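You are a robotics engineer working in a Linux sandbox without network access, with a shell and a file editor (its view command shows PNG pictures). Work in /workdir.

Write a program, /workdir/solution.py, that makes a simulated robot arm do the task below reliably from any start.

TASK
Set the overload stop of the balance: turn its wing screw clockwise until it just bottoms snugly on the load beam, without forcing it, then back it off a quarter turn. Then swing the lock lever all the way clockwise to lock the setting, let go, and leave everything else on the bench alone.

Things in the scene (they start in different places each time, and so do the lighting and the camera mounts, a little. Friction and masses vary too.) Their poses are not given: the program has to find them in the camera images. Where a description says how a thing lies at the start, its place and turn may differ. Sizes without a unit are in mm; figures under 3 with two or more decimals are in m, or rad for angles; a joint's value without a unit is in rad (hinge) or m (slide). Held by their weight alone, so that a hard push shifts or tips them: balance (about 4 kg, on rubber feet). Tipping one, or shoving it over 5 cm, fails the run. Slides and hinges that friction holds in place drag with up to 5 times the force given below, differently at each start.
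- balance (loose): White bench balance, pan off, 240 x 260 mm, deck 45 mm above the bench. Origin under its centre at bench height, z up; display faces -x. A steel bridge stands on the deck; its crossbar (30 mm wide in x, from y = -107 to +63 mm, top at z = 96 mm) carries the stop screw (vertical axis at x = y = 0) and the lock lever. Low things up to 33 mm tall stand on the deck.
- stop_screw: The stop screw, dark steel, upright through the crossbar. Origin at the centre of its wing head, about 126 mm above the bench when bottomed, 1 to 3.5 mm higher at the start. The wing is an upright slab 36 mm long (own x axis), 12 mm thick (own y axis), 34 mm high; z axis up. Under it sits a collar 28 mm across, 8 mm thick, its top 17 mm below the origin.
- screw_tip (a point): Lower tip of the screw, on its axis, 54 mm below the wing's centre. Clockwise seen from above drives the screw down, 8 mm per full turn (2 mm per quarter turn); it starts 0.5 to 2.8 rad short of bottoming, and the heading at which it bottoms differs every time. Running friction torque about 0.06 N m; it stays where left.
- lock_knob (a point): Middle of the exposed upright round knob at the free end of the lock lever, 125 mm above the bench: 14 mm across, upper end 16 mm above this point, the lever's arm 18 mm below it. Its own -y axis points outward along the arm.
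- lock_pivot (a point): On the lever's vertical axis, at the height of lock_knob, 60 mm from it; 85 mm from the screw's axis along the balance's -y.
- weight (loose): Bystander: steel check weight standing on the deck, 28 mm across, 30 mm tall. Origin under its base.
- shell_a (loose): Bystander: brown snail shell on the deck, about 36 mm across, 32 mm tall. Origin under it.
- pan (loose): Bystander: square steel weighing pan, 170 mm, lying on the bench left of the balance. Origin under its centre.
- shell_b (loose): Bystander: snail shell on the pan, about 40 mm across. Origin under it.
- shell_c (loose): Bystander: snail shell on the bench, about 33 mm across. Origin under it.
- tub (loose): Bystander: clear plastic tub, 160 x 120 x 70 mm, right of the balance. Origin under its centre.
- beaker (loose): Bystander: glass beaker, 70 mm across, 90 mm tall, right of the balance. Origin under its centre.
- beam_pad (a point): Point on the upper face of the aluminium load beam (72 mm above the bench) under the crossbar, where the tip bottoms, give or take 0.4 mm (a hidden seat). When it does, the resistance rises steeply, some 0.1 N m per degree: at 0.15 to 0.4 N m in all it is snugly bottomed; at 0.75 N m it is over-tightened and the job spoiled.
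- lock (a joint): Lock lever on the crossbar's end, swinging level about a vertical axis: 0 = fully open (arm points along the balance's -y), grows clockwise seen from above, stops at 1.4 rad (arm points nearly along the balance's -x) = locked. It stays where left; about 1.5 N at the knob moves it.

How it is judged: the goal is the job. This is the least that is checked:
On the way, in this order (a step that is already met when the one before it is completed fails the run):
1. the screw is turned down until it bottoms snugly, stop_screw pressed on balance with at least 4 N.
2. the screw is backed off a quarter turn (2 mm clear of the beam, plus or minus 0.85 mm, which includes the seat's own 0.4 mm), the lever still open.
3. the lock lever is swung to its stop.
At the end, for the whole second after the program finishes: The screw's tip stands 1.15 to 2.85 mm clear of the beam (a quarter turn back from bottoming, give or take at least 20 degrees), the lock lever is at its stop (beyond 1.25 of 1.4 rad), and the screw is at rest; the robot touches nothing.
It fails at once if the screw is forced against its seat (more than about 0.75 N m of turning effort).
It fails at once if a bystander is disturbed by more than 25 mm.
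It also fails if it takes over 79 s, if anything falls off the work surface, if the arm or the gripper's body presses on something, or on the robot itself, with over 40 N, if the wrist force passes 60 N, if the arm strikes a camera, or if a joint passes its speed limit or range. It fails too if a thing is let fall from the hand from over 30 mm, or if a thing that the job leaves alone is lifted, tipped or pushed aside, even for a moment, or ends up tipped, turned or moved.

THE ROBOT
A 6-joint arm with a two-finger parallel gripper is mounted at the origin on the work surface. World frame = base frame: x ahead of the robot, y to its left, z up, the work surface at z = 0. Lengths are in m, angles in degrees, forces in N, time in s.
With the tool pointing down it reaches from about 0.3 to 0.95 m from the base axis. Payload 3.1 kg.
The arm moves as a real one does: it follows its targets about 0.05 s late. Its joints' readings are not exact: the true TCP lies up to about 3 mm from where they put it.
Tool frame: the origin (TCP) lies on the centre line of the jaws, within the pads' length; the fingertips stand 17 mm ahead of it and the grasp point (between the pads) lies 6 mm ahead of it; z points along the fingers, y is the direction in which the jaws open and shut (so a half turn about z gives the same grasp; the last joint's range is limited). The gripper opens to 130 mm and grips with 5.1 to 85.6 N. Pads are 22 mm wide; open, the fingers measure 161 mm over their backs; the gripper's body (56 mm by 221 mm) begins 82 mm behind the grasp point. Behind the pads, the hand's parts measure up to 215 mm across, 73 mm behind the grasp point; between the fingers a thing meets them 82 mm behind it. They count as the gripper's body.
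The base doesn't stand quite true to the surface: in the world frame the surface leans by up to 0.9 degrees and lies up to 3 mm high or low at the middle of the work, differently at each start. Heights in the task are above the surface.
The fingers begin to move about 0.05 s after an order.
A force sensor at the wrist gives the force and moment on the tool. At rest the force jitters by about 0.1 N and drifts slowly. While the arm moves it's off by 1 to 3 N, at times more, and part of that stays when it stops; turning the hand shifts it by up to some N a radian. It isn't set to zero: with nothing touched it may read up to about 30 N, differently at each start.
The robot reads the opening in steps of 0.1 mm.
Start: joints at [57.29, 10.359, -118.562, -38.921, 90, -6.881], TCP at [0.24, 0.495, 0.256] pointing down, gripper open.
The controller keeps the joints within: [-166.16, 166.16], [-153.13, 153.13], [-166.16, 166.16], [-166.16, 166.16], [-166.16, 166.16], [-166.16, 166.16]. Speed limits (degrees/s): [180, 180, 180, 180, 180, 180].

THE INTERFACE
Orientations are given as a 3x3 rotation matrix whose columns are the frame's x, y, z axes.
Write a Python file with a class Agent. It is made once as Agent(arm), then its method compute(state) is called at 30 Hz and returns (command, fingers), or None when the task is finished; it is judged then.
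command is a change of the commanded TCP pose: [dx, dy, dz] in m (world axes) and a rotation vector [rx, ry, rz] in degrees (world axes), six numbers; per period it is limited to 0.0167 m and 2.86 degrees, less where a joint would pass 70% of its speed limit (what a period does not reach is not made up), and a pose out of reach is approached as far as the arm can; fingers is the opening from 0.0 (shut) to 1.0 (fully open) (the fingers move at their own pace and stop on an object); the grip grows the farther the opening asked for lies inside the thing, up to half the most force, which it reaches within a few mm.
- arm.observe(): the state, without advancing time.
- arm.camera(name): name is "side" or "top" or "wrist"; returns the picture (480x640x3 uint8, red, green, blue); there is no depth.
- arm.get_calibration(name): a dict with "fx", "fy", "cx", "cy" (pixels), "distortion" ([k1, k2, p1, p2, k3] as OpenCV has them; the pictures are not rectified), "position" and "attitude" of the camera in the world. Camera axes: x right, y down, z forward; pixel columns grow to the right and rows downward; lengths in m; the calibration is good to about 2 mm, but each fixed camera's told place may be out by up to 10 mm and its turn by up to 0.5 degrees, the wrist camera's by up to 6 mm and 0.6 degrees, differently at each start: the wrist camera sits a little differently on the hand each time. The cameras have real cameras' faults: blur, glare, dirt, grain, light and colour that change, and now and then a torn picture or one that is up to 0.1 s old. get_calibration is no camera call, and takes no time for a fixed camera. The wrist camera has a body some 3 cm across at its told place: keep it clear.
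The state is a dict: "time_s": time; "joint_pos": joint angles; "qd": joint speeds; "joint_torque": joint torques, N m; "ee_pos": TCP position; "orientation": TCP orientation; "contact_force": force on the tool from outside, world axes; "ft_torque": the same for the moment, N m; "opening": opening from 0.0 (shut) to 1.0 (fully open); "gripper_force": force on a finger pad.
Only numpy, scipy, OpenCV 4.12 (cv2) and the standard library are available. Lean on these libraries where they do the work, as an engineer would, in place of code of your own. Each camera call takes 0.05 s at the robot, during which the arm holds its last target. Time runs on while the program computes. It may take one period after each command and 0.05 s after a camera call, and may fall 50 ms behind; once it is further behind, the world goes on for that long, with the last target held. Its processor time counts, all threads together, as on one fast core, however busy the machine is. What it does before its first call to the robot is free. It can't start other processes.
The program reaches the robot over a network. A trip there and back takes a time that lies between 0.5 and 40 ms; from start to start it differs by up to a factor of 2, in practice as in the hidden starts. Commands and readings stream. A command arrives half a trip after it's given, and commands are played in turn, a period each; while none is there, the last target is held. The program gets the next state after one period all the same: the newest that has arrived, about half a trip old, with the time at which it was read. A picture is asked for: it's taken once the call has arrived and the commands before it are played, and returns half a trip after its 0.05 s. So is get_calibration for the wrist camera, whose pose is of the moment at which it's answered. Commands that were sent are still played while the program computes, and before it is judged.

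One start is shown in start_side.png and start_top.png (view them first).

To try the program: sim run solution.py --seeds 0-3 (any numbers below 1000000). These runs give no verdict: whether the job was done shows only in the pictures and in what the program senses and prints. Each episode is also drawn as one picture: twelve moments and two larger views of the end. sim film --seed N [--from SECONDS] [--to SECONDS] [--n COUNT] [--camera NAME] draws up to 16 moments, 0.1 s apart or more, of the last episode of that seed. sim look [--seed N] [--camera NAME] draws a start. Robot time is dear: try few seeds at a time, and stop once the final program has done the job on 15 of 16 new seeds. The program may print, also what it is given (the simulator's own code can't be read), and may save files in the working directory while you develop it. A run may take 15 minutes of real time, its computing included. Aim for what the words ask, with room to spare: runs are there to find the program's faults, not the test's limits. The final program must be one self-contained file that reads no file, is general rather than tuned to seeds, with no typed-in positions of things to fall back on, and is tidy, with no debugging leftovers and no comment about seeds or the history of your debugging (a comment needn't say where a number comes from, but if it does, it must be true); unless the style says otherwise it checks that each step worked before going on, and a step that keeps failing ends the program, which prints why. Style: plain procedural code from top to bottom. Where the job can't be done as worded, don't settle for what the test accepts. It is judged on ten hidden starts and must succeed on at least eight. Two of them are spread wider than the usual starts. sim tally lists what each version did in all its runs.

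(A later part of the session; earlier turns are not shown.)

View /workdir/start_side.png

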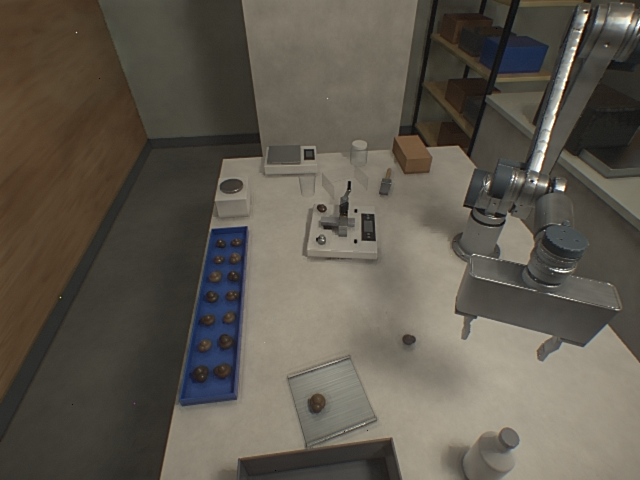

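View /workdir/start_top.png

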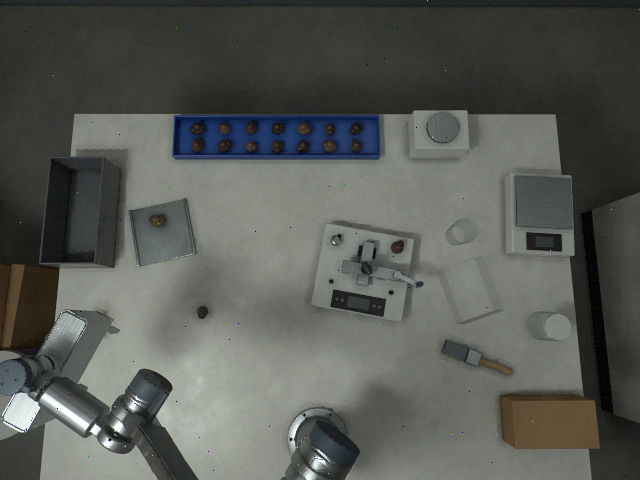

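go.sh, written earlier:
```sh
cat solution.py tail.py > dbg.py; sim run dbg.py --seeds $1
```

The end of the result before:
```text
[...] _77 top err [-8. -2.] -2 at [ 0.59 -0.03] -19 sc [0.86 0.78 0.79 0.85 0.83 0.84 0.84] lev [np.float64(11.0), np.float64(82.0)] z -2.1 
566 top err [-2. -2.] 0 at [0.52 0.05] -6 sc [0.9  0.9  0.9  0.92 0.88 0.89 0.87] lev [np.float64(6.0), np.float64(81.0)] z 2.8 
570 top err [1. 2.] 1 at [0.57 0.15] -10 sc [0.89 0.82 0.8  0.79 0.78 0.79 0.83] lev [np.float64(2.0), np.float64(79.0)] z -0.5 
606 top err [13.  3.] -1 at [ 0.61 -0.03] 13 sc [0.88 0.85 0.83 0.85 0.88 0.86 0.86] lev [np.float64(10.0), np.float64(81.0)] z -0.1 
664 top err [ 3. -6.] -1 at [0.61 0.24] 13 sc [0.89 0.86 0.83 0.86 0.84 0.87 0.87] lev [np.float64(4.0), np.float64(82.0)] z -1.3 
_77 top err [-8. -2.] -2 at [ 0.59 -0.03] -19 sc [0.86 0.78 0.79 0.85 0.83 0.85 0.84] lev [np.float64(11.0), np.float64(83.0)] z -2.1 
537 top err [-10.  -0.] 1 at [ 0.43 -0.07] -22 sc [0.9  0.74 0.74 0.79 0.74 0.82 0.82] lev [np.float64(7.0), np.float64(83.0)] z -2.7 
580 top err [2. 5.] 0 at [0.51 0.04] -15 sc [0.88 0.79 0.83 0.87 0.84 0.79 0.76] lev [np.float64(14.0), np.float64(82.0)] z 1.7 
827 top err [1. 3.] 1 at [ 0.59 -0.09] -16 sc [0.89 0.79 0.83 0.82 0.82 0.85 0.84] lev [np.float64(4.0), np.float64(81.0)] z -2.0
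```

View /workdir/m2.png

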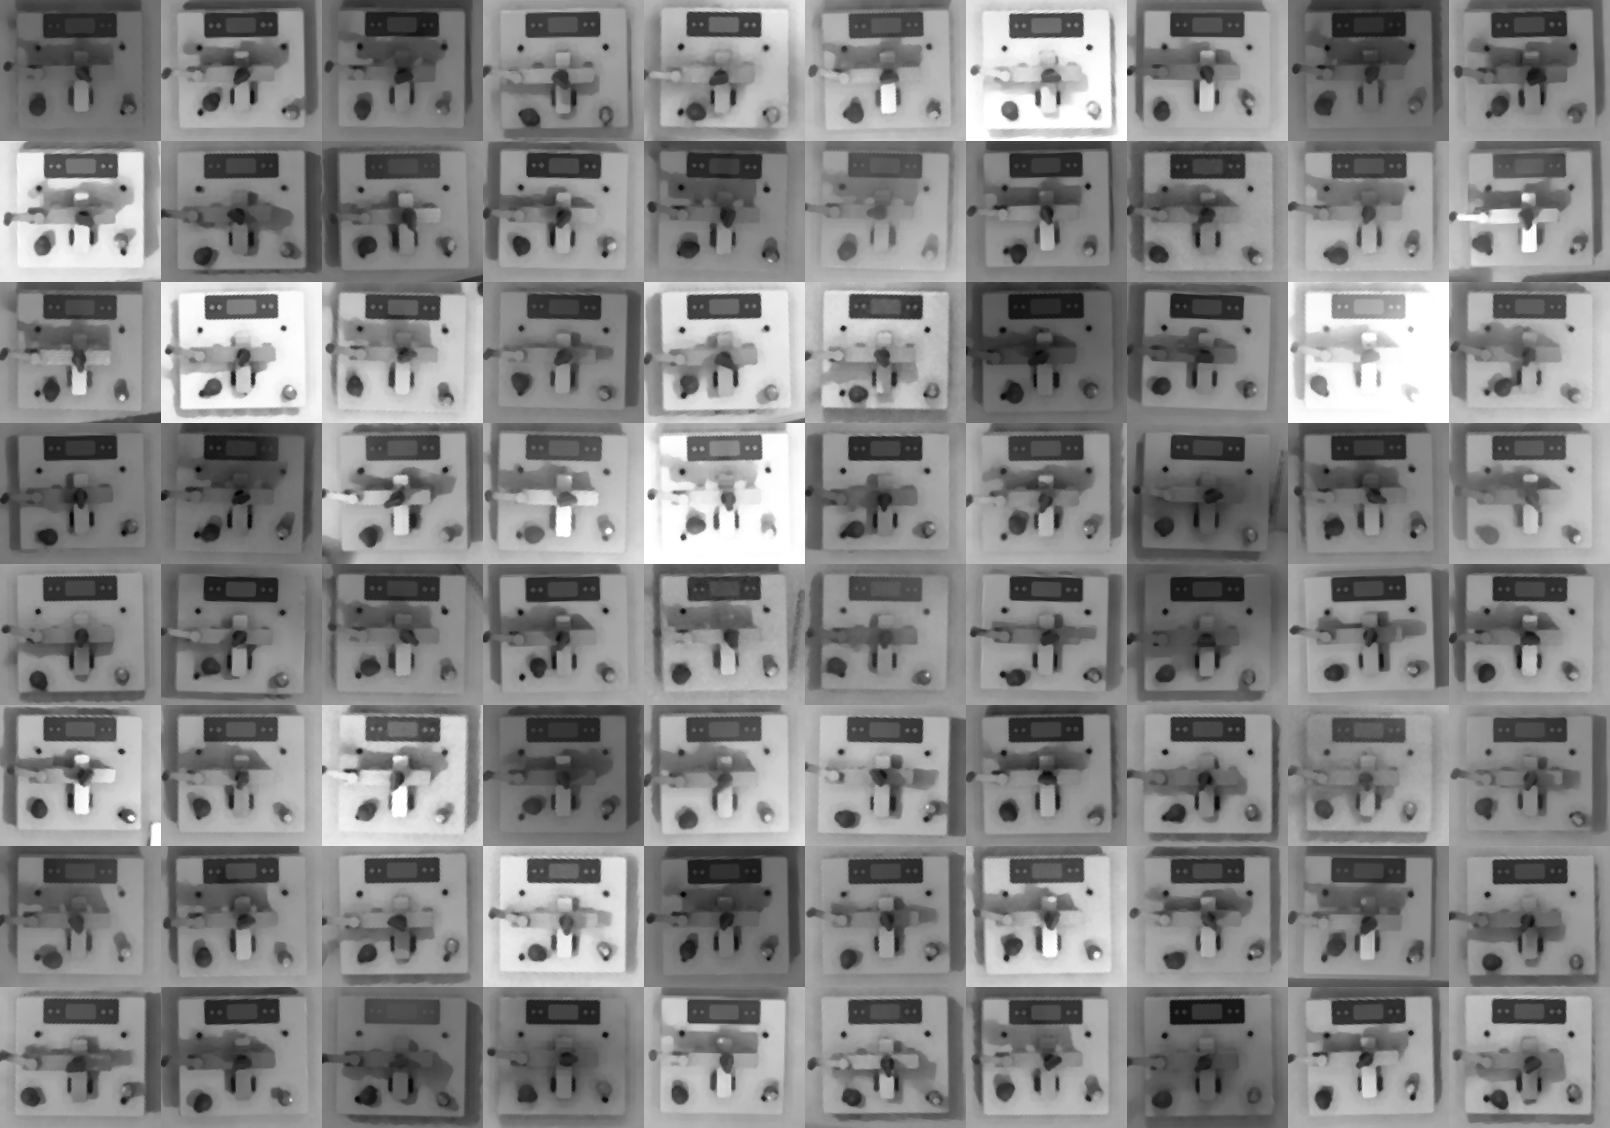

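```bash
cd /workdir; bash go.sh 528; bash go.sh 572; python3 a5.py $(ls -tr d/run*|tail -2); cat solution.py
```

View /workdir/m.png

```text
seed 528: ran (43.33 s, 0.32 s of it while the program computed)
  peaks (forces smoothed over 0.04 s; joint_speed as a share of its limit): {'wrist_N': 9.61, 'joint_speed': 0.45}
  printed:
    screw bottomed at 0.27 N m
    stopped: the wing stands 66 degrees back from its seat, not a quarter turn
    d/run_19040991010938_352.pk
seed 528 drawn, picture: /workdir/pics/film_18_528.png
1 run
seed 572: ran (51.96 s, 0.54 s of it while the program computed)
  peaks (forces smoothed over 0.04 s; joint_speed as a share of its limit): {'wrist_N': 11.36, 'joint_speed': 0.5}
  printed:
    screw bottomed at 0.27 N m
    done: the wing is seen about 83 degrees back, the lever at 1.45 rad
    d/run_19183811085871_269.pk
seed 572 drawn, picture: /workdir/pics/film_19_572.png
1 run
352 top err [ 8. 11.] 0 at [ 0.52 -0.02] -15 sc [0.85 0.83 0.86 0.87 0.82 0.85 0.82] lev [np.float64(18.0), np.float64(82.0)] z 0.7 
    grip-wing [0.03 0.15] grip-axis [-1.01  0.65] j6 -98 -50 Trun 0.06 Tmax 0.27 F 5 7 10 10 shift [-0.09 -0.07] 
269 top err [-5. -7.] -1 at [0.48 0.01] 22 sc [0.86 0.85 0.82 0.84 0.86 0.82 0.84] lev [np.float64(2.0), np.float64(81.0)] z 1.5 
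    grip-wing [-2.89 -1.  ] grip-axis [-1.06 -0.87] j6 -133 -92 Trun 0.06 Tmax 0.28 F 10 6 9 12 shift [0.21 0.09] regrip
"""Set the overload stop of a bench balance and lock it.

The top camera finds the balance roughly. Wrist pictures taken at four headings
then give the balance, the wing and the lever, while the same turning of the hand
gives the force sensor's zero. The screw's seat and the lever's stop are found by
feel. Lengths are in m, angles in degrees, forces in N, torques in N m.
"""
from itertools import combinations
from types import SimpleNamespace

import cv2
import numpy as np
from scipy.optimize import least_squares
from scipy.spatial.transform import Rotation

cv2.setNumThreads(1)

# The balance, in its own frame.
PANEL_X, PANEL_Z = -0.091, 0.046          # centre of the dark display panel
PANEL_HALF = np.array([0.025, 0.075])
SCREEN_HALF = np.array([0.016, 0.032])    # the lighter screen in its middle
BUTTONS_Y = (-0.061, -0.046, 0.046, 0.061)
WING_HALF = np.array([0.018, 0.006])
WING_TOP = 0.145
WING_WIDTH = 0.012
LEAD = 0.008 / 360                        # screw travel per degree
PIVOT_Y, LEVER_LENGTH = -0.085, 0.060
KNOB_TOP, KNOB_RADIUS = 0.141, 0.007
LEVER_STOP, LEVER_LOCKED = np.degrees([1.4, 1.3])

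# The robot.
DT = 1 / 30
MAX_OPENING = 0.130
WRIST_LIMIT = 162.0
SURVEY_HEIGHT = 0.26                      # of the TCP, over the bench
GRIP_HEIGHT = 0.136
CLEAR_HEIGHT = 0.185
LOOSE_OPENING, GRIP_OPENING = 0.046, 0.006

# Working by feel.
COMPLIANCE = 0.0003                       # m/s that the hand gives per N
DAMPING = 1.5                             # 1/s
TURN_SPEED, CREEP_SPEED = 8.0, 1.5        # degrees/s, of the screw
SNUG_TORQUE, TORQUE_LIMIT = 0.25, 0.55
MAX_FRICTION = 0.3                        # of the running screw, assumed until it is felt
SNUG_TWIST = 2.0                          # from first touch of the seat to snug
KNOB_PLAY = 0.003                         # between the knob and each pad
LEVER_FORCE_LIMIT = 13.0


class Failure(Exception):
    """A step did not work; the message says why."""


# ---------------------------------------------------------------- geometry

def wrap(angle, period=360.0):
    return (angle + period / 2) % period - period / 2


def turn_z(angle):
    return Rotation.from_euler("z", angle, degrees=True).as_matrix()


def pointing_down(heading):
    return turn_z(heading) @ np.diag([1.0, -1.0, -1.0])


def heading_of(rotation):
    return np.degrees(np.arctan2(rotation[1][0], rotation[0][0]))


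def frame(origin, rotation):
    return SimpleNamespace(origin=np.array(origin, float), rotation=np.array(rotation, float))


def to_world(pose, points):
    return np.asarray(points) @ pose.rotation.T + pose.origin


def knob_place(lever, height):
    """The knob's axis in the balance's frame at this lever angle."""
    return np.array([0, PIVOT_Y, height]) + turn_z(-lever) @ [0, -LEVER_LENGTH, 0]


# ------------------------------------------------------------------ vision

def take_view(arm, name):
    """A grey picture (the median of three, against torn ones) with its calibration."""
    a, b, c = (cv2.cvtColor(arm.camera(name), cv2.COLOR_RGB2GRAY) for _ in range(3))
    grey = cv2.medianBlur(np.clip(c, np.minimum(a, b), np.maximum(a, b)), 3)
    lens = arm.get_calibration(name)
    return SimpleNamespace(grey=grey.astype(np.float32), lens=lens,
                           pose=frame(lens["position"], lens["attitude"]))


def project(view, points):
    """Pixel columns and rows of world points."""
    lens = view.lens
    local = (points - view.pose.origin) @ view.pose.rotation
    x, y = local[..., 0] / local[..., 2], local[..., 1] / local[..., 2]
    k1, k2, p1, p2, k3 = lens["distortion"]
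    r2 = x * x + y * y
    radial = 1 + r2 * (k1 + r2 * (k2 + r2 * k3))
    u = x * radial + 2 * p1 * x * y + p2 * (r2 + 2 * x * x)
    v = y * radial + 2 * p2 * x * y + p1 * (r2 + 2 * y * y)
    return ((u * lens["fx"] + lens["cx"]).astype(np.float32),
            (v * lens["fy"] + lens["cy"]).astype(np.float32))


def sample(view, points):
    """Brightness seen at a 2-D array of world points."""
    return cv2.remap(view.grey, *project(view, points), cv2.INTER_LINEAR,
                     borderMode=cv2.BORDER_REPLICATE)


def level_grid(centre, half_x, half_y, step):
    """Points of a level patch: x runs down the rows, y along the columns."""
    nx, ny = round(half_x / step), round(half_y / step)
    x, y = np.mgrid[-nx:nx + 1, -ny:ny + 1] * step
    return np.stack([x, y, 0 * x], -1) + centre


def in_box(points, half):
    return np.all(np.abs(points[..., :2]) <= half, axis=-1)


def edges(picture, fine, coarse):
    """Band-pass filter: keeps outlines, drops grain and broad shadows."""
    return cv2.GaussianBlur(picture, (0, 0), fine) - cv2.GaussianBlur(picture, (0, 0), coarse)


def best_match(picture, template):
    """Score and centre pixel (row, column) of the template's best fit."""
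    _, score, _, (column, row) = cv2.minMaxLoc(cv2.matchTemplate(picture, template, cv2.TM_CCOEFF_NORMED))
    return score, (row + template.shape[0] // 2, column + template.shape[1] // 2)


def match_panel(view, guess, reach, yaws):
    """Score and pose of the display panel, sought around a guessed pose."""
    step = 0.0025
    points = level_grid([0, 0, 0], 0.040, 0.100, step / 2)
    shade = 1 - 0.75 * in_box(points, PANEL_HALF) + 0.2 * in_box(points, SCREEN_HALF)
    for y in BUTTONS_Y:
        shade[np.linalg.norm(points - [0, y, 0], axis=-1) < 0.005] = 0.5
    template = edges(np.log(np.float32(shade)), 2, 6)[8:-8:2, 8:-8:2]

    grid = level_grid([0, 0, 0], reach, reach, step)
    picture = edges(np.log(sample(view, to_world(guess, grid)) + 5), 0.6, 3)
    # Normalised matching is undefined on blank areas; a little grain makes them score nothing.
    grain = 0.01 * np.random.default_rng(0).standard_normal(picture.shape, np.float32)
    found = []
    for yaw in yaws:
        turn = cv2.getRotationMatrix2D((len(grid) // 2,) * 2, -yaw, 1)
        found.append((*best_match(cv2.warpAffine(picture, turn, picture.shape) + grain, template), yaw))
    score, pixel, yaw = max(found)
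    return score, frame(to_world(guess, turn_z(yaw) @ grid[pixel]), guess.rotation @ turn_z(yaw))


def find_balance(view):
    """Rough pose of the balance from the top camera, searched over the space before the robot."""
    score, panel = match_panel(view, frame([0.5, 0, PANEL_Z], np.eye(3)), 0.55, range(-90, 90, 3))
    if score < 0.6:
        raise Failure(f"no balance in the top picture (match {score:.2f})")

    # The panel looks the same half a turn round: the bridge is on its busier side.
    def busyness(balance):
        patch = sample(view, to_world(balance, level_grid([0, 0, 0.1], 0.04, 0.06, 0.0025)))
        return np.median(np.abs(edges(np.log(patch + 5), 0.6, 3)))

    rotations = (panel.rotation, panel.rotation @ turn_z(180))
    return max((frame(panel.origin - r @ [PANEL_X, 0, PANEL_Z], r) for r in rotations), key=busyness)


def panel_outline(view, balance):
    """Rays (camera axes) to points on the panel's rim, and the side each lies on."""
    guess = frame(to_world(balance, [PANEL_X, 0, PANEL_Z]), balance.rotation)
    score, panel = match_panel(view, guess, 0.13, range(-6, 7))
    if score < 0.5:
        return None

    step = 0.00025
    across = np.arange(-28, 29) * step
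    points, sides = [], []
    for axis, count in ((0, 8), (1, 4)):
        for sign in (-1, 1):
            for along in np.linspace(-1, 1, count) * (PANEL_HALF[1 - axis] - 0.011):
                strip = np.zeros((9, len(across), 3))
                strip[..., axis] = sign * (PANEL_HALF[axis] + across)
                strip[..., 1 - axis] = along + np.linspace(-0.004, 0.004, 9)[:, None]
                strip = to_world(panel, strip)
                profile = sample(view, strip).mean(0)
                slope = np.gradient(cv2.GaussianBlur(profile[None], (0, 0), 3)[0])
                weight = np.maximum(slope - 0.6 * slope.max(), 0)
                if profile[-8:].mean() > 1.25 * profile.min() and weight[[0, -1]].sum() == 0 < weight.sum():
                    points.append(np.average(strip[4], axis=0, weights=weight))
                    sides.append((axis, sign))
    if len(points) < 12:
        return None
    return (np.array(points) - view.pose.origin) @ view.pose.rotation, np.array(sides)


def refine_balance(views, rough):
    """Fit the balance's pose and the wrist camera's mounting error to the panel's rim."""
    outlines = [(view, panel_outline(view, rough)) for view in views]
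    outlines = [(view, outline) for view, outline in outlines if outline is not None]
    if len(outlines) < 3:
        raise Failure("the wrist camera does not see the balance's display panel")

    def unpack(x):
        mount = frame(x[4:7] / 1000, Rotation.from_rotvec(x[7:10], degrees=True).as_matrix())
        return frame(rough.origin + x[:3] / 1000, turn_z(x[3]) @ rough.rotation), mount

    def rim_errors(x):
        balance, mount = unpack(x)
        errors = []
        for view, (rays, sides) in outlines:
            camera = remounted(view, mount).pose
            eye = (camera.origin - balance.origin) @ balance.rotation
            rays = rays @ camera.rotation.T @ balance.rotation
            hits = eye + rays * (PANEL_Z - eye[2]) / rays[:, 2:] - [PANEL_X, 0, 0]
            axis, sign = sides.T
            errors.append(1000 * (sign * hits[np.arange(len(hits)), axis] - PANEL_HALF[axis]) + x[10])
        return np.concatenate(errors)

    # Expected spread (mm, degrees) of: balance place, its turn, camera place, its turn, blur.
    spread = np.array([50, 50, 3, 20, 3, 3, 3, 0.3, 0.3, 0.3, 1])
    fit = least_squares(lambda x: np.r_[rim_errors(x) / 0.4, x / spread], np.zeros(11),
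                        loss="soft_l1", x_scale=spread, ftol=1e-4)
    error = np.median(np.abs(rim_errors(fit.x)))
    if error > 1.0:
        raise Failure(f"the wrist pictures disagree about the balance by {error:.1f} mm")
    return unpack(fit.x)


def remounted(view, mount):
    """The view with its camera's mounting error taken out."""
    pose = frame(to_world(view.pose, mount.origin), view.pose.rotation @ mount.rotation)
    return SimpleNamespace(grey=view.grey, lens=view.lens, pose=pose)


def in_sight(view, point):
    """Whether a point shows in a wrist picture, beyond or between the open fingers."""
    column, row = project(view, point)
    return 0 < column < 640 and 0 < row < (385 if 170 < column < 395 else 275)


def cross_section(views, points):
    """Brightest sighting of each point: it stays dark only inside a dark thing."""
    return np.max([sample(view, points) for view in views], axis=0)


def find_wing(views, balance):
    """World position of the middle of the wing's top, and the wing's heading."""
    grid = to_world(balance, level_grid([0, 0, WING_TOP], 0.030, 0.030, 0.0005))
    patch = level_grid([0, 0, 0], 0.024, 0.024, 0.0005)
    templates = {yaw: edges(1 - np.float32(in_box(patch @ turn_z(yaw), WING_HALF)), 1.5, 7)
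                 for yaw in range(-90, 90, 2)}

    def match(chosen):
        picture = edges(np.log(cross_section(chosen, grid) + 5), 1.5, 7)
        return max((*best_match(picture, template), yaw) for yaw, template in templates.items())

    score, pixel, yaw = match(views)
    if score < 0.45 and len(views) > 2:
        # Glare can hide the wing in one view: try without each in turn.
        retries = [match(others) for others in combinations(views, len(views) - 1)]
        score, pixel, yaw = max([(score, pixel, yaw)] + retries)
    if score < 0.2:
        raise Failure(f"the screw's wing is not to be seen (match {score:.2f})")
    return grid[pixel], heading_of(balance.rotation) + yaw


def find_lever(views, balance):
    """The lever's angle: where on its arc the dark knob shows."""
    patch = level_grid([0, 0, 0], 0.014, 0.014, 0.001)
    radius = np.linalg.norm(patch, axis=-1)
    core, ring = radius < 0.8 * KNOB_RADIUS, (radius > 1.3 * KNOB_RADIUS) & (radius < 2 * KNOB_RADIUS)
    found = [(0.0, 0.0)]
    for lever in np.arange(-10, LEVER_STOP + 10):
        points = to_world(balance, patch + knob_place(lever, KNOB_TOP - 0.002))
        clear = [view for view in views if in_sight(view, points[14, 14])]
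        if clear:
            section = cross_section(clear, points)
            found.append((1 - section[core].mean() / section[ring].mean(), lever))
    contrast, lever = max(found)
    if contrast < 0.12:
        raise Failure(f"the lever's knob is not to be seen (contrast {contrast:.2f})")
    return lever


# ------------------------------------------------------ sensing and motion

def hand_heading(bot):
    """Heading of the tool's x axis, unwrapped so that it follows the last joint."""
    joints = bot.state["joint_pos"]
    rough = joints[0] - joints[5]
    return rough + wrap(heading_of(bot.state["orientation"]) - rough)


def wrist_angle(bot, heading=None):
    """The last joint's angle, now or with the hand at this heading. It grows clockwise."""
    joints = bot.state["joint_pos"]
    return joints[5] if heading is None else joints[0] - heading


def zero_terms(state):
    """The force sensor's zero is a constant plus a sinusoid of the hand's heading."""
    return np.array([1, state["orientation"][0][0], state["orientation"][1][0]])


def raw_load(state):
    return np.r_[state["contact_force"], state["ft_torque"][2]]


def fit_zero(bot, states):
    bot.zero = np.linalg.lstsq([zero_terms(s) for s in states], [raw_load(s) for s in states], rcond=None)[0]


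def load(bot, count=1):
    """Force on the hand and torque against clockwise turning, the median of the last readings."""
    return np.median([raw_load(s) - zero_terms(s) @ bot.zero for s in bot.history[-count:]], axis=0)


def force(bot, count=1):
    return load(bot, count)[:3]


def torque(bot, count=1):
    return load(bot, count)[3]


def tare(bot):
    yield from wait(bot, 0.3)
    bot.zero[0] += load(bot, 9)


def step(bot, shift=(0, 0, 0), turn=0.0, tilt=(0, 0)):
    """One control period."""
    bot.target = bot.target + shift
    yield np.r_[shift, tilt, turn], bot.opening / MAX_OPENING


def wait(bot, seconds):
    for _ in range(round(seconds / DT)):
        yield from step(bot)


def ramp(seconds):
    """Shares of a move per period: steady for about this long, with gentle ends."""
    shares = np.convolve(np.ones(int(seconds / DT) + 1), np.hanning(12)[1:-1])
    return shares / shares.sum()


def true_up(bot):
    """With the arm at rest and free: take its place as the commanded one, and stand the tool upright."""
    bot.target = np.array(bot.state["ee_pos"])
    upright = pointing_down(hand_heading(bot)) @ np.transpose(bot.state["orientation"])
    yield from step(bot, tilt=Rotation.from_matrix(upright).as_rotvec(degrees=True)[:2])


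def move(bot, position, heading, speed=0.25, max_force=np.inf):
    """Move straight to a place and heading, and settle there."""
    shift, turn = position - bot.target, heading - hand_heading(bot)
    for share in ramp(max(np.linalg.norm(shift) / speed, abs(turn) / 80)):
        if np.linalg.norm(force(bot, 3)) > max_force:
            raise Failure("the fingers met something on the way")
        yield from step(bot, shift * share, turn * share)
    yield from wait(bot, 0.3)
    if np.linalg.norm(position - bot.state["ee_pos"]) > 0.015:
        raise Failure("the arm does not reach its target")


def give_way(bot):
    """A period's shift that eases the load on the hand, damped by a pull to where the hand is."""
    speed = COMPLIANCE * force(bot, 2) + DAMPING * (bot.state["ee_pos"] - bot.target)
    return np.clip(speed, -0.01, 0.01) * DT


def set_opening(bot, opening):
    bot.opening = opening
    for _ in range(45):
        yield from step(bot)
        if abs(bot.state["opening"] * MAX_OPENING - opening) < 0.002:
            return
    raise Failure("the fingers do not follow")


def look_around(bot, position, headings):
    """Wrist views from one place with the hand at each of these headings."""
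    views = []
    for heading in headings:
        yield from move(bot, position, heading)
        views.append(take_view(bot.arm, "wrist"))
    return views


# --------------------------------------------------------------- the screw

def turn_screw(bot, angle):
    """One period of turning clockwise, following the thread and yielding to side loads."""
    yield from step(bot, give_way(bot) + [0, 0, -LEAD * angle], -angle)


def check_grip(bot):
    width = bot.state["opening"] * MAX_OPENING
    if abs(width - WING_WIDTH) > 0.0025 or bot.state["gripper_force"] < 5:
        raise Failure(f"the wing is not flat between the pads (opening {1000 * width:.1f} mm)")
    if np.linalg.norm(force(bot, 3)) > 25:
        raise Failure("the hand is straining against the screw")


def grip_wing(bot):
    """Close on the wing, the more slowly the harder it pushes the hand to its centre."""
    yield from set_opening(bot, WING_WIDTH + 0.009)
    yield from tare(bot)
    while bot.opening > GRIP_OPENING:
        bot.opening -= 0.0003 * max(1 - np.linalg.norm(force(bot)) / 5, 0.3)
        yield from turn_screw(bot, 0)
        if abs(torque(bot, 2)) > TORQUE_LIMIT:
            raise Failure("closing the fingers would force the screw")
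    for _ in range(5):
        yield from turn_screw(bot, 0)
    check_grip(bot)


def regrip_wing(bot, turn):
    """Let go, turn the hand round the wing by half a turn either way, and grip again."""
    yield from set_opening(bot, 0.056)
    yield from wait(bot, 0.2)
    yield from move(bot, bot.target, hand_heading(bot) + turn, max_force=8)
    yield from grip_wing(bot)


def loosen(bot, angle):
    """Turn the screw anticlockwise, gripping anew if the last joint runs out."""
    for _ in range(3):
        if wrist_angle(bot) < 2 - WRIST_LIMIT:
            yield from regrip_wing(bot, -180)
        start = hand_heading(bot)
        stroke = min(angle, wrist_angle(bot) + WRIST_LIMIT)
        for share in ramp(stroke / 30):
            yield from turn_screw(bot, -stroke * share)
            check_grip(bot)
            if abs(torque(bot, 3)) > TORQUE_LIMIT:
                raise Failure("the screw jams as it is backed off")
        yield from wait(bot, 0.25)
        angle -= hand_heading(bot) - start
        if angle < 3:
            return
    raise Failure("the screw cannot be backed off")


def bottom_screw(bot):
    """Turn the screw down until it is snug on its seat. Returns the torque then."""
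    running = []
    turned = 0.0
    while turned < 270:
        if wrist_angle(bot) > WRIST_LIMIT:
            yield from loosen(bot, 15)
            yield from regrip_wing(bot, 180)
        yield from turn_screw(bot, TURN_SPEED * DT)
        turned += TURN_SPEED * DT
        check_grip(bot)
        if torque(bot, 2) > TORQUE_LIMIT:
            raise Failure("the screw is too stiff to feel its seat")
        if turned > 5:
            running.append(torque(bot))
        friction = np.median(running[-60:]) if len(running) >= 15 else MAX_FRICTION
        if torque(bot, 2) < friction + 0.05:
            continue

        # The torque is rising: stop, then creep on. Only the seat makes it go on rising.
        snug = max(SNUG_TORQUE, friction + 0.08)
        yield from step(bot, turn=TURN_SPEED * DT)
        yield from wait(bot, 0.2)
        for _ in range(round(5 / (CREEP_SPEED * DT))):
            if torque(bot, 3) > snug:
                yield from wait(bot, 0.3)
                return torque(bot, 5)
            yield from turn_screw(bot, CREEP_SPEED * DT)
            turned += CREEP_SPEED * DT
    raise Failure("the screw turns on and on without bottoming")


# --------------------------------------------------------------- the lever

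def swing_lever(bot, balance, lever):
    """Take the knob loosely between the pads and carry it round. Returns whether a stop was felt."""
    along_arm = heading_of(balance.rotation) - 90 - lever
    heading = min((along_arm + 180 * k for k in range(-3, 4)
                   if -WRIST_LIMIT + 15 < wrist_angle(bot, along_arm + 180 * k) < WRIST_LIMIT - 105),
                  key=lambda h: abs(h - hand_heading(bot)))
    bot.opening = LOOSE_OPENING
    yield from move(bot, to_world(balance, knob_place(lever, CLEAR_HEIGHT)), heading)
    yield from tare(bot)
    yield from move(bot, to_world(balance, knob_place(lever, GRIP_HEIGHT)), heading, speed=0.06, max_force=6)
    yield from set_opening(bot, 2 * (KNOB_RADIUS + KNOB_PLAY))

    # The arm yields under load, so the swing is steered by where the hand really is.
    drag, stopped = [], False
    for _ in range(round(8 / DT)):
        x, y, _ = (bot.state["ee_pos"] - balance.origin) @ balance.rotation - [0, PIVOT_Y, 0]
        angle = np.degrees(np.arctan2(-x, -y))
        ahead = balance.rotation @ turn_z(-angle) @ [-1, 0, 0]
        resistance = -force(bot, 3) @ ahead
        near_stop = angle > LEVER_STOP - 6
        if not near_stop:
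            drag.append(resistance)
        usual = np.median(drag[-30:]) if drag else LEVER_FORCE_LIMIT
        if resistance > LEVER_FORCE_LIMIT or near_stop and resistance > usual + 3:
            stopped = True
            break
        if angle > LEVER_STOP + 12:
            break
        advance = LEVER_LENGTH * np.radians(8 if near_stop else 25) * DT
        give = give_way(bot)
        yield from step(bot, give + (advance - give @ ahead) * ahead, lever - angle)
        lever = angle

    # Unload the arm as the fingers open, so that it does not spring on.
    bot.opening = LOOSE_OPENING
    slack = bot.state["ee_pos"] - bot.target
    for share in ramp(0):
        yield from step(bot, slack * share)
    yield from move(bot, bot.target + [0, 0, CLEAR_HEIGHT - GRIP_HEIGHT], hand_heading(bot), speed=0.15)
    return stopped


# ----------------------------------------------------------------- the job

def survey(bot, rough, offset):
    """Look at the balance from four sides; the free turning also gives the force sensor's zero."""
    lookout = rough.origin + [0, 0, SURVEY_HEIGHT]
    headings = np.degrees(np.arctan2(lookout[1], lookout[0])) + offset + np.array([-135, -45, 45, 135])
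    yield from move(bot, lookout, headings[0], speed=0.3)
    arrival = len(bot.history)
    views = [take_view(bot.arm, "wrist")]
    views += yield from look_around(bot, lookout, headings[1:])
    yield from true_up(bot)
    fit_zero(bot, bot.history[arrival:])
    balance, mount = refine_balance(views, rough)
    views = [remounted(view, mount) for view in views]
    wing, wing_heading = find_wing(views, balance)
    balance.origin[:2] = wing[:2]
    return balance, mount, wing_heading, find_lever(views, balance)


def do_job(bot):
    # Find the balance, then look at it closely, a second time from other sides if need be.
    rough = find_balance(take_view(bot.arm, "top"))
    yield from true_up(bot)
    try:
        balance, mount, wing_heading, lever = yield from survey(bot, rough, 0)
    except Failure as failure:
        print(f"looking again: {failure}")
        balance, mount, wing_heading, lever = yield from survey(bot, rough, -20)

    # Grip the wing with the last joint wound back, so that it has room to turn clockwise.
    middle = bot.state["joint_pos"][0] + WRIST_LIMIT - 90
    heading = middle + wrap(wing_heading - middle, 180)
    bot.opening = LOOSE_OPENING
    yield from move(bot, to_world(balance, [0, 0, CLEAR_HEIGHT]), heading, speed=0.15)
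    yield from tare(bot)
    yield from move(bot, to_world(balance, [0, 0, GRIP_HEIGHT]), heading, speed=0.06, max_force=6)
    yield from grip_wing(bot)

    # Bottom the screw and back it off a quarter turn.
    snug = yield from bottom_screw(bot)
    seat_heading = hand_heading(bot)
    print(f"screw bottomed at {snug:.2f} N m")
    yield from loosen(bot, 90 + SNUG_TWIST)
    yield from set_opening(bot, LOOSE_OPENING)
    yield from move(bot, to_world(balance, [0, 0, CLEAR_HEIGHT]), hand_heading(bot), speed=0.15)

    # Lock the lever, then look at lever and wing from two opposite sides.
    lookout = to_world(balance, knob_place(LEVER_STOP, SURVEY_HEIGHT) * [0.5, 0.5, 1])
    for _ in range(2):
        stopped = yield from swing_lever(bot, balance, lever)
        bot.opening = MAX_OPENING
        first = np.clip(abs(wrist_angle(bot)), 30, 150) * np.copysign(1, wrist_angle(bot))
        headings = bot.state["joint_pos"][0] - np.array([first, first - np.copysign(180, first)])
        views = [remounted(view, mount) for view in (yield from look_around(bot, lookout, headings))]
        lever = find_lever(views, balance)
        if stopped and lever > LEVER_LOCKED:
            break
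    else:
        raise Failure("the lever does not reach its stop")
    backed_off = (find_wing(views, balance)[1] - seat_heading - SNUG_TWIST) % 180
    if abs(backed_off - 90) > 20:
        raise Failure(f"the wing stands {backed_off:.0f} degrees back from its seat, not a quarter turn")
    print(f"done: the wing is seen about {backed_off:.0f} degrees back, the lever at {np.radians(lever):.2f} rad")


def run(bot):
    """Do the job; if a step fails, say why, let go and lift the hand clear."""
    try:
        yield from do_job(bot)
    except Failure as failure:
        print(f"stopped: {failure}")
        bot.opening = max(bot.opening, LOOSE_OPENING)
        yield from wait(bot, 0.5)
        for share in ramp(0.5):
            yield from step(bot, [0, 0, 0.06 * share])


class Agent:
    def __init__(self, arm):
        self.bot = SimpleNamespace(arm=arm, state=None, history=[], target=None,
                                   opening=MAX_OPENING, zero=np.zeros((3, 4)))
        self.commands = run(self.bot)

    def compute(self, state):
        self.bot.state = state
        self.bot.history.append(state)
        return next(self.commands, None)
```

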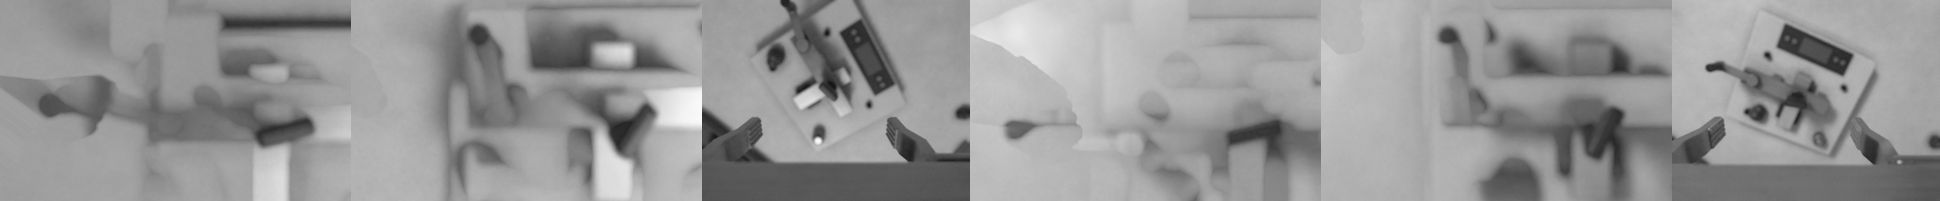

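View /workdir/pics/film_18_528.png

```bash
cd /workdir; python3 - <<'E'
import pickle,glob
from solution import *
D=pickle.load(open(glob.glob('d/run*_352.pk')[0],'rb'));H=D['hist']
B=[v for n,v in D['views'] if n=='refine_balance'][0][0]
for e in D['ev']: print(e[0],'hand heading rel. balance',round(wrap(heading_of(H[e[2]]['orientation'])-heading_of(B.rotation),180),1))
print('wing seen',[round(wrap(v[1]-heading_of(B.rotation),180)) for n,v in D['views'] if n=='find_wing'])
E
```

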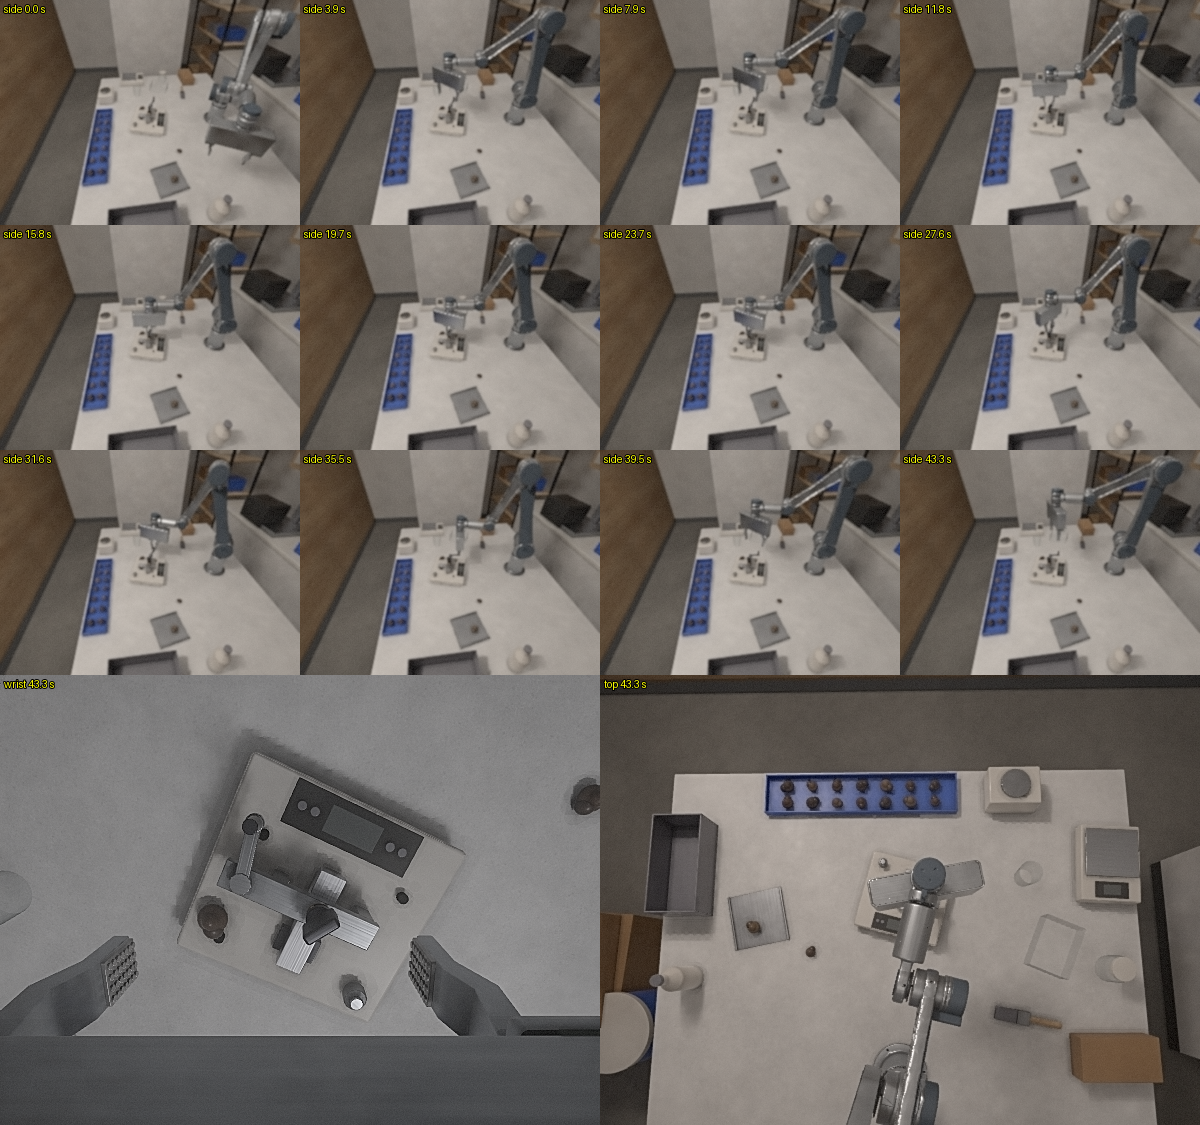

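```text
grip_wing hand heading rel. balance -76.0
bottom_screw hand heading rel. balance 55.9
loosen hand heading rel. balance -32.5
swing_lever hand heading rel. balance 5.7
wing seen [-76, -56]
```

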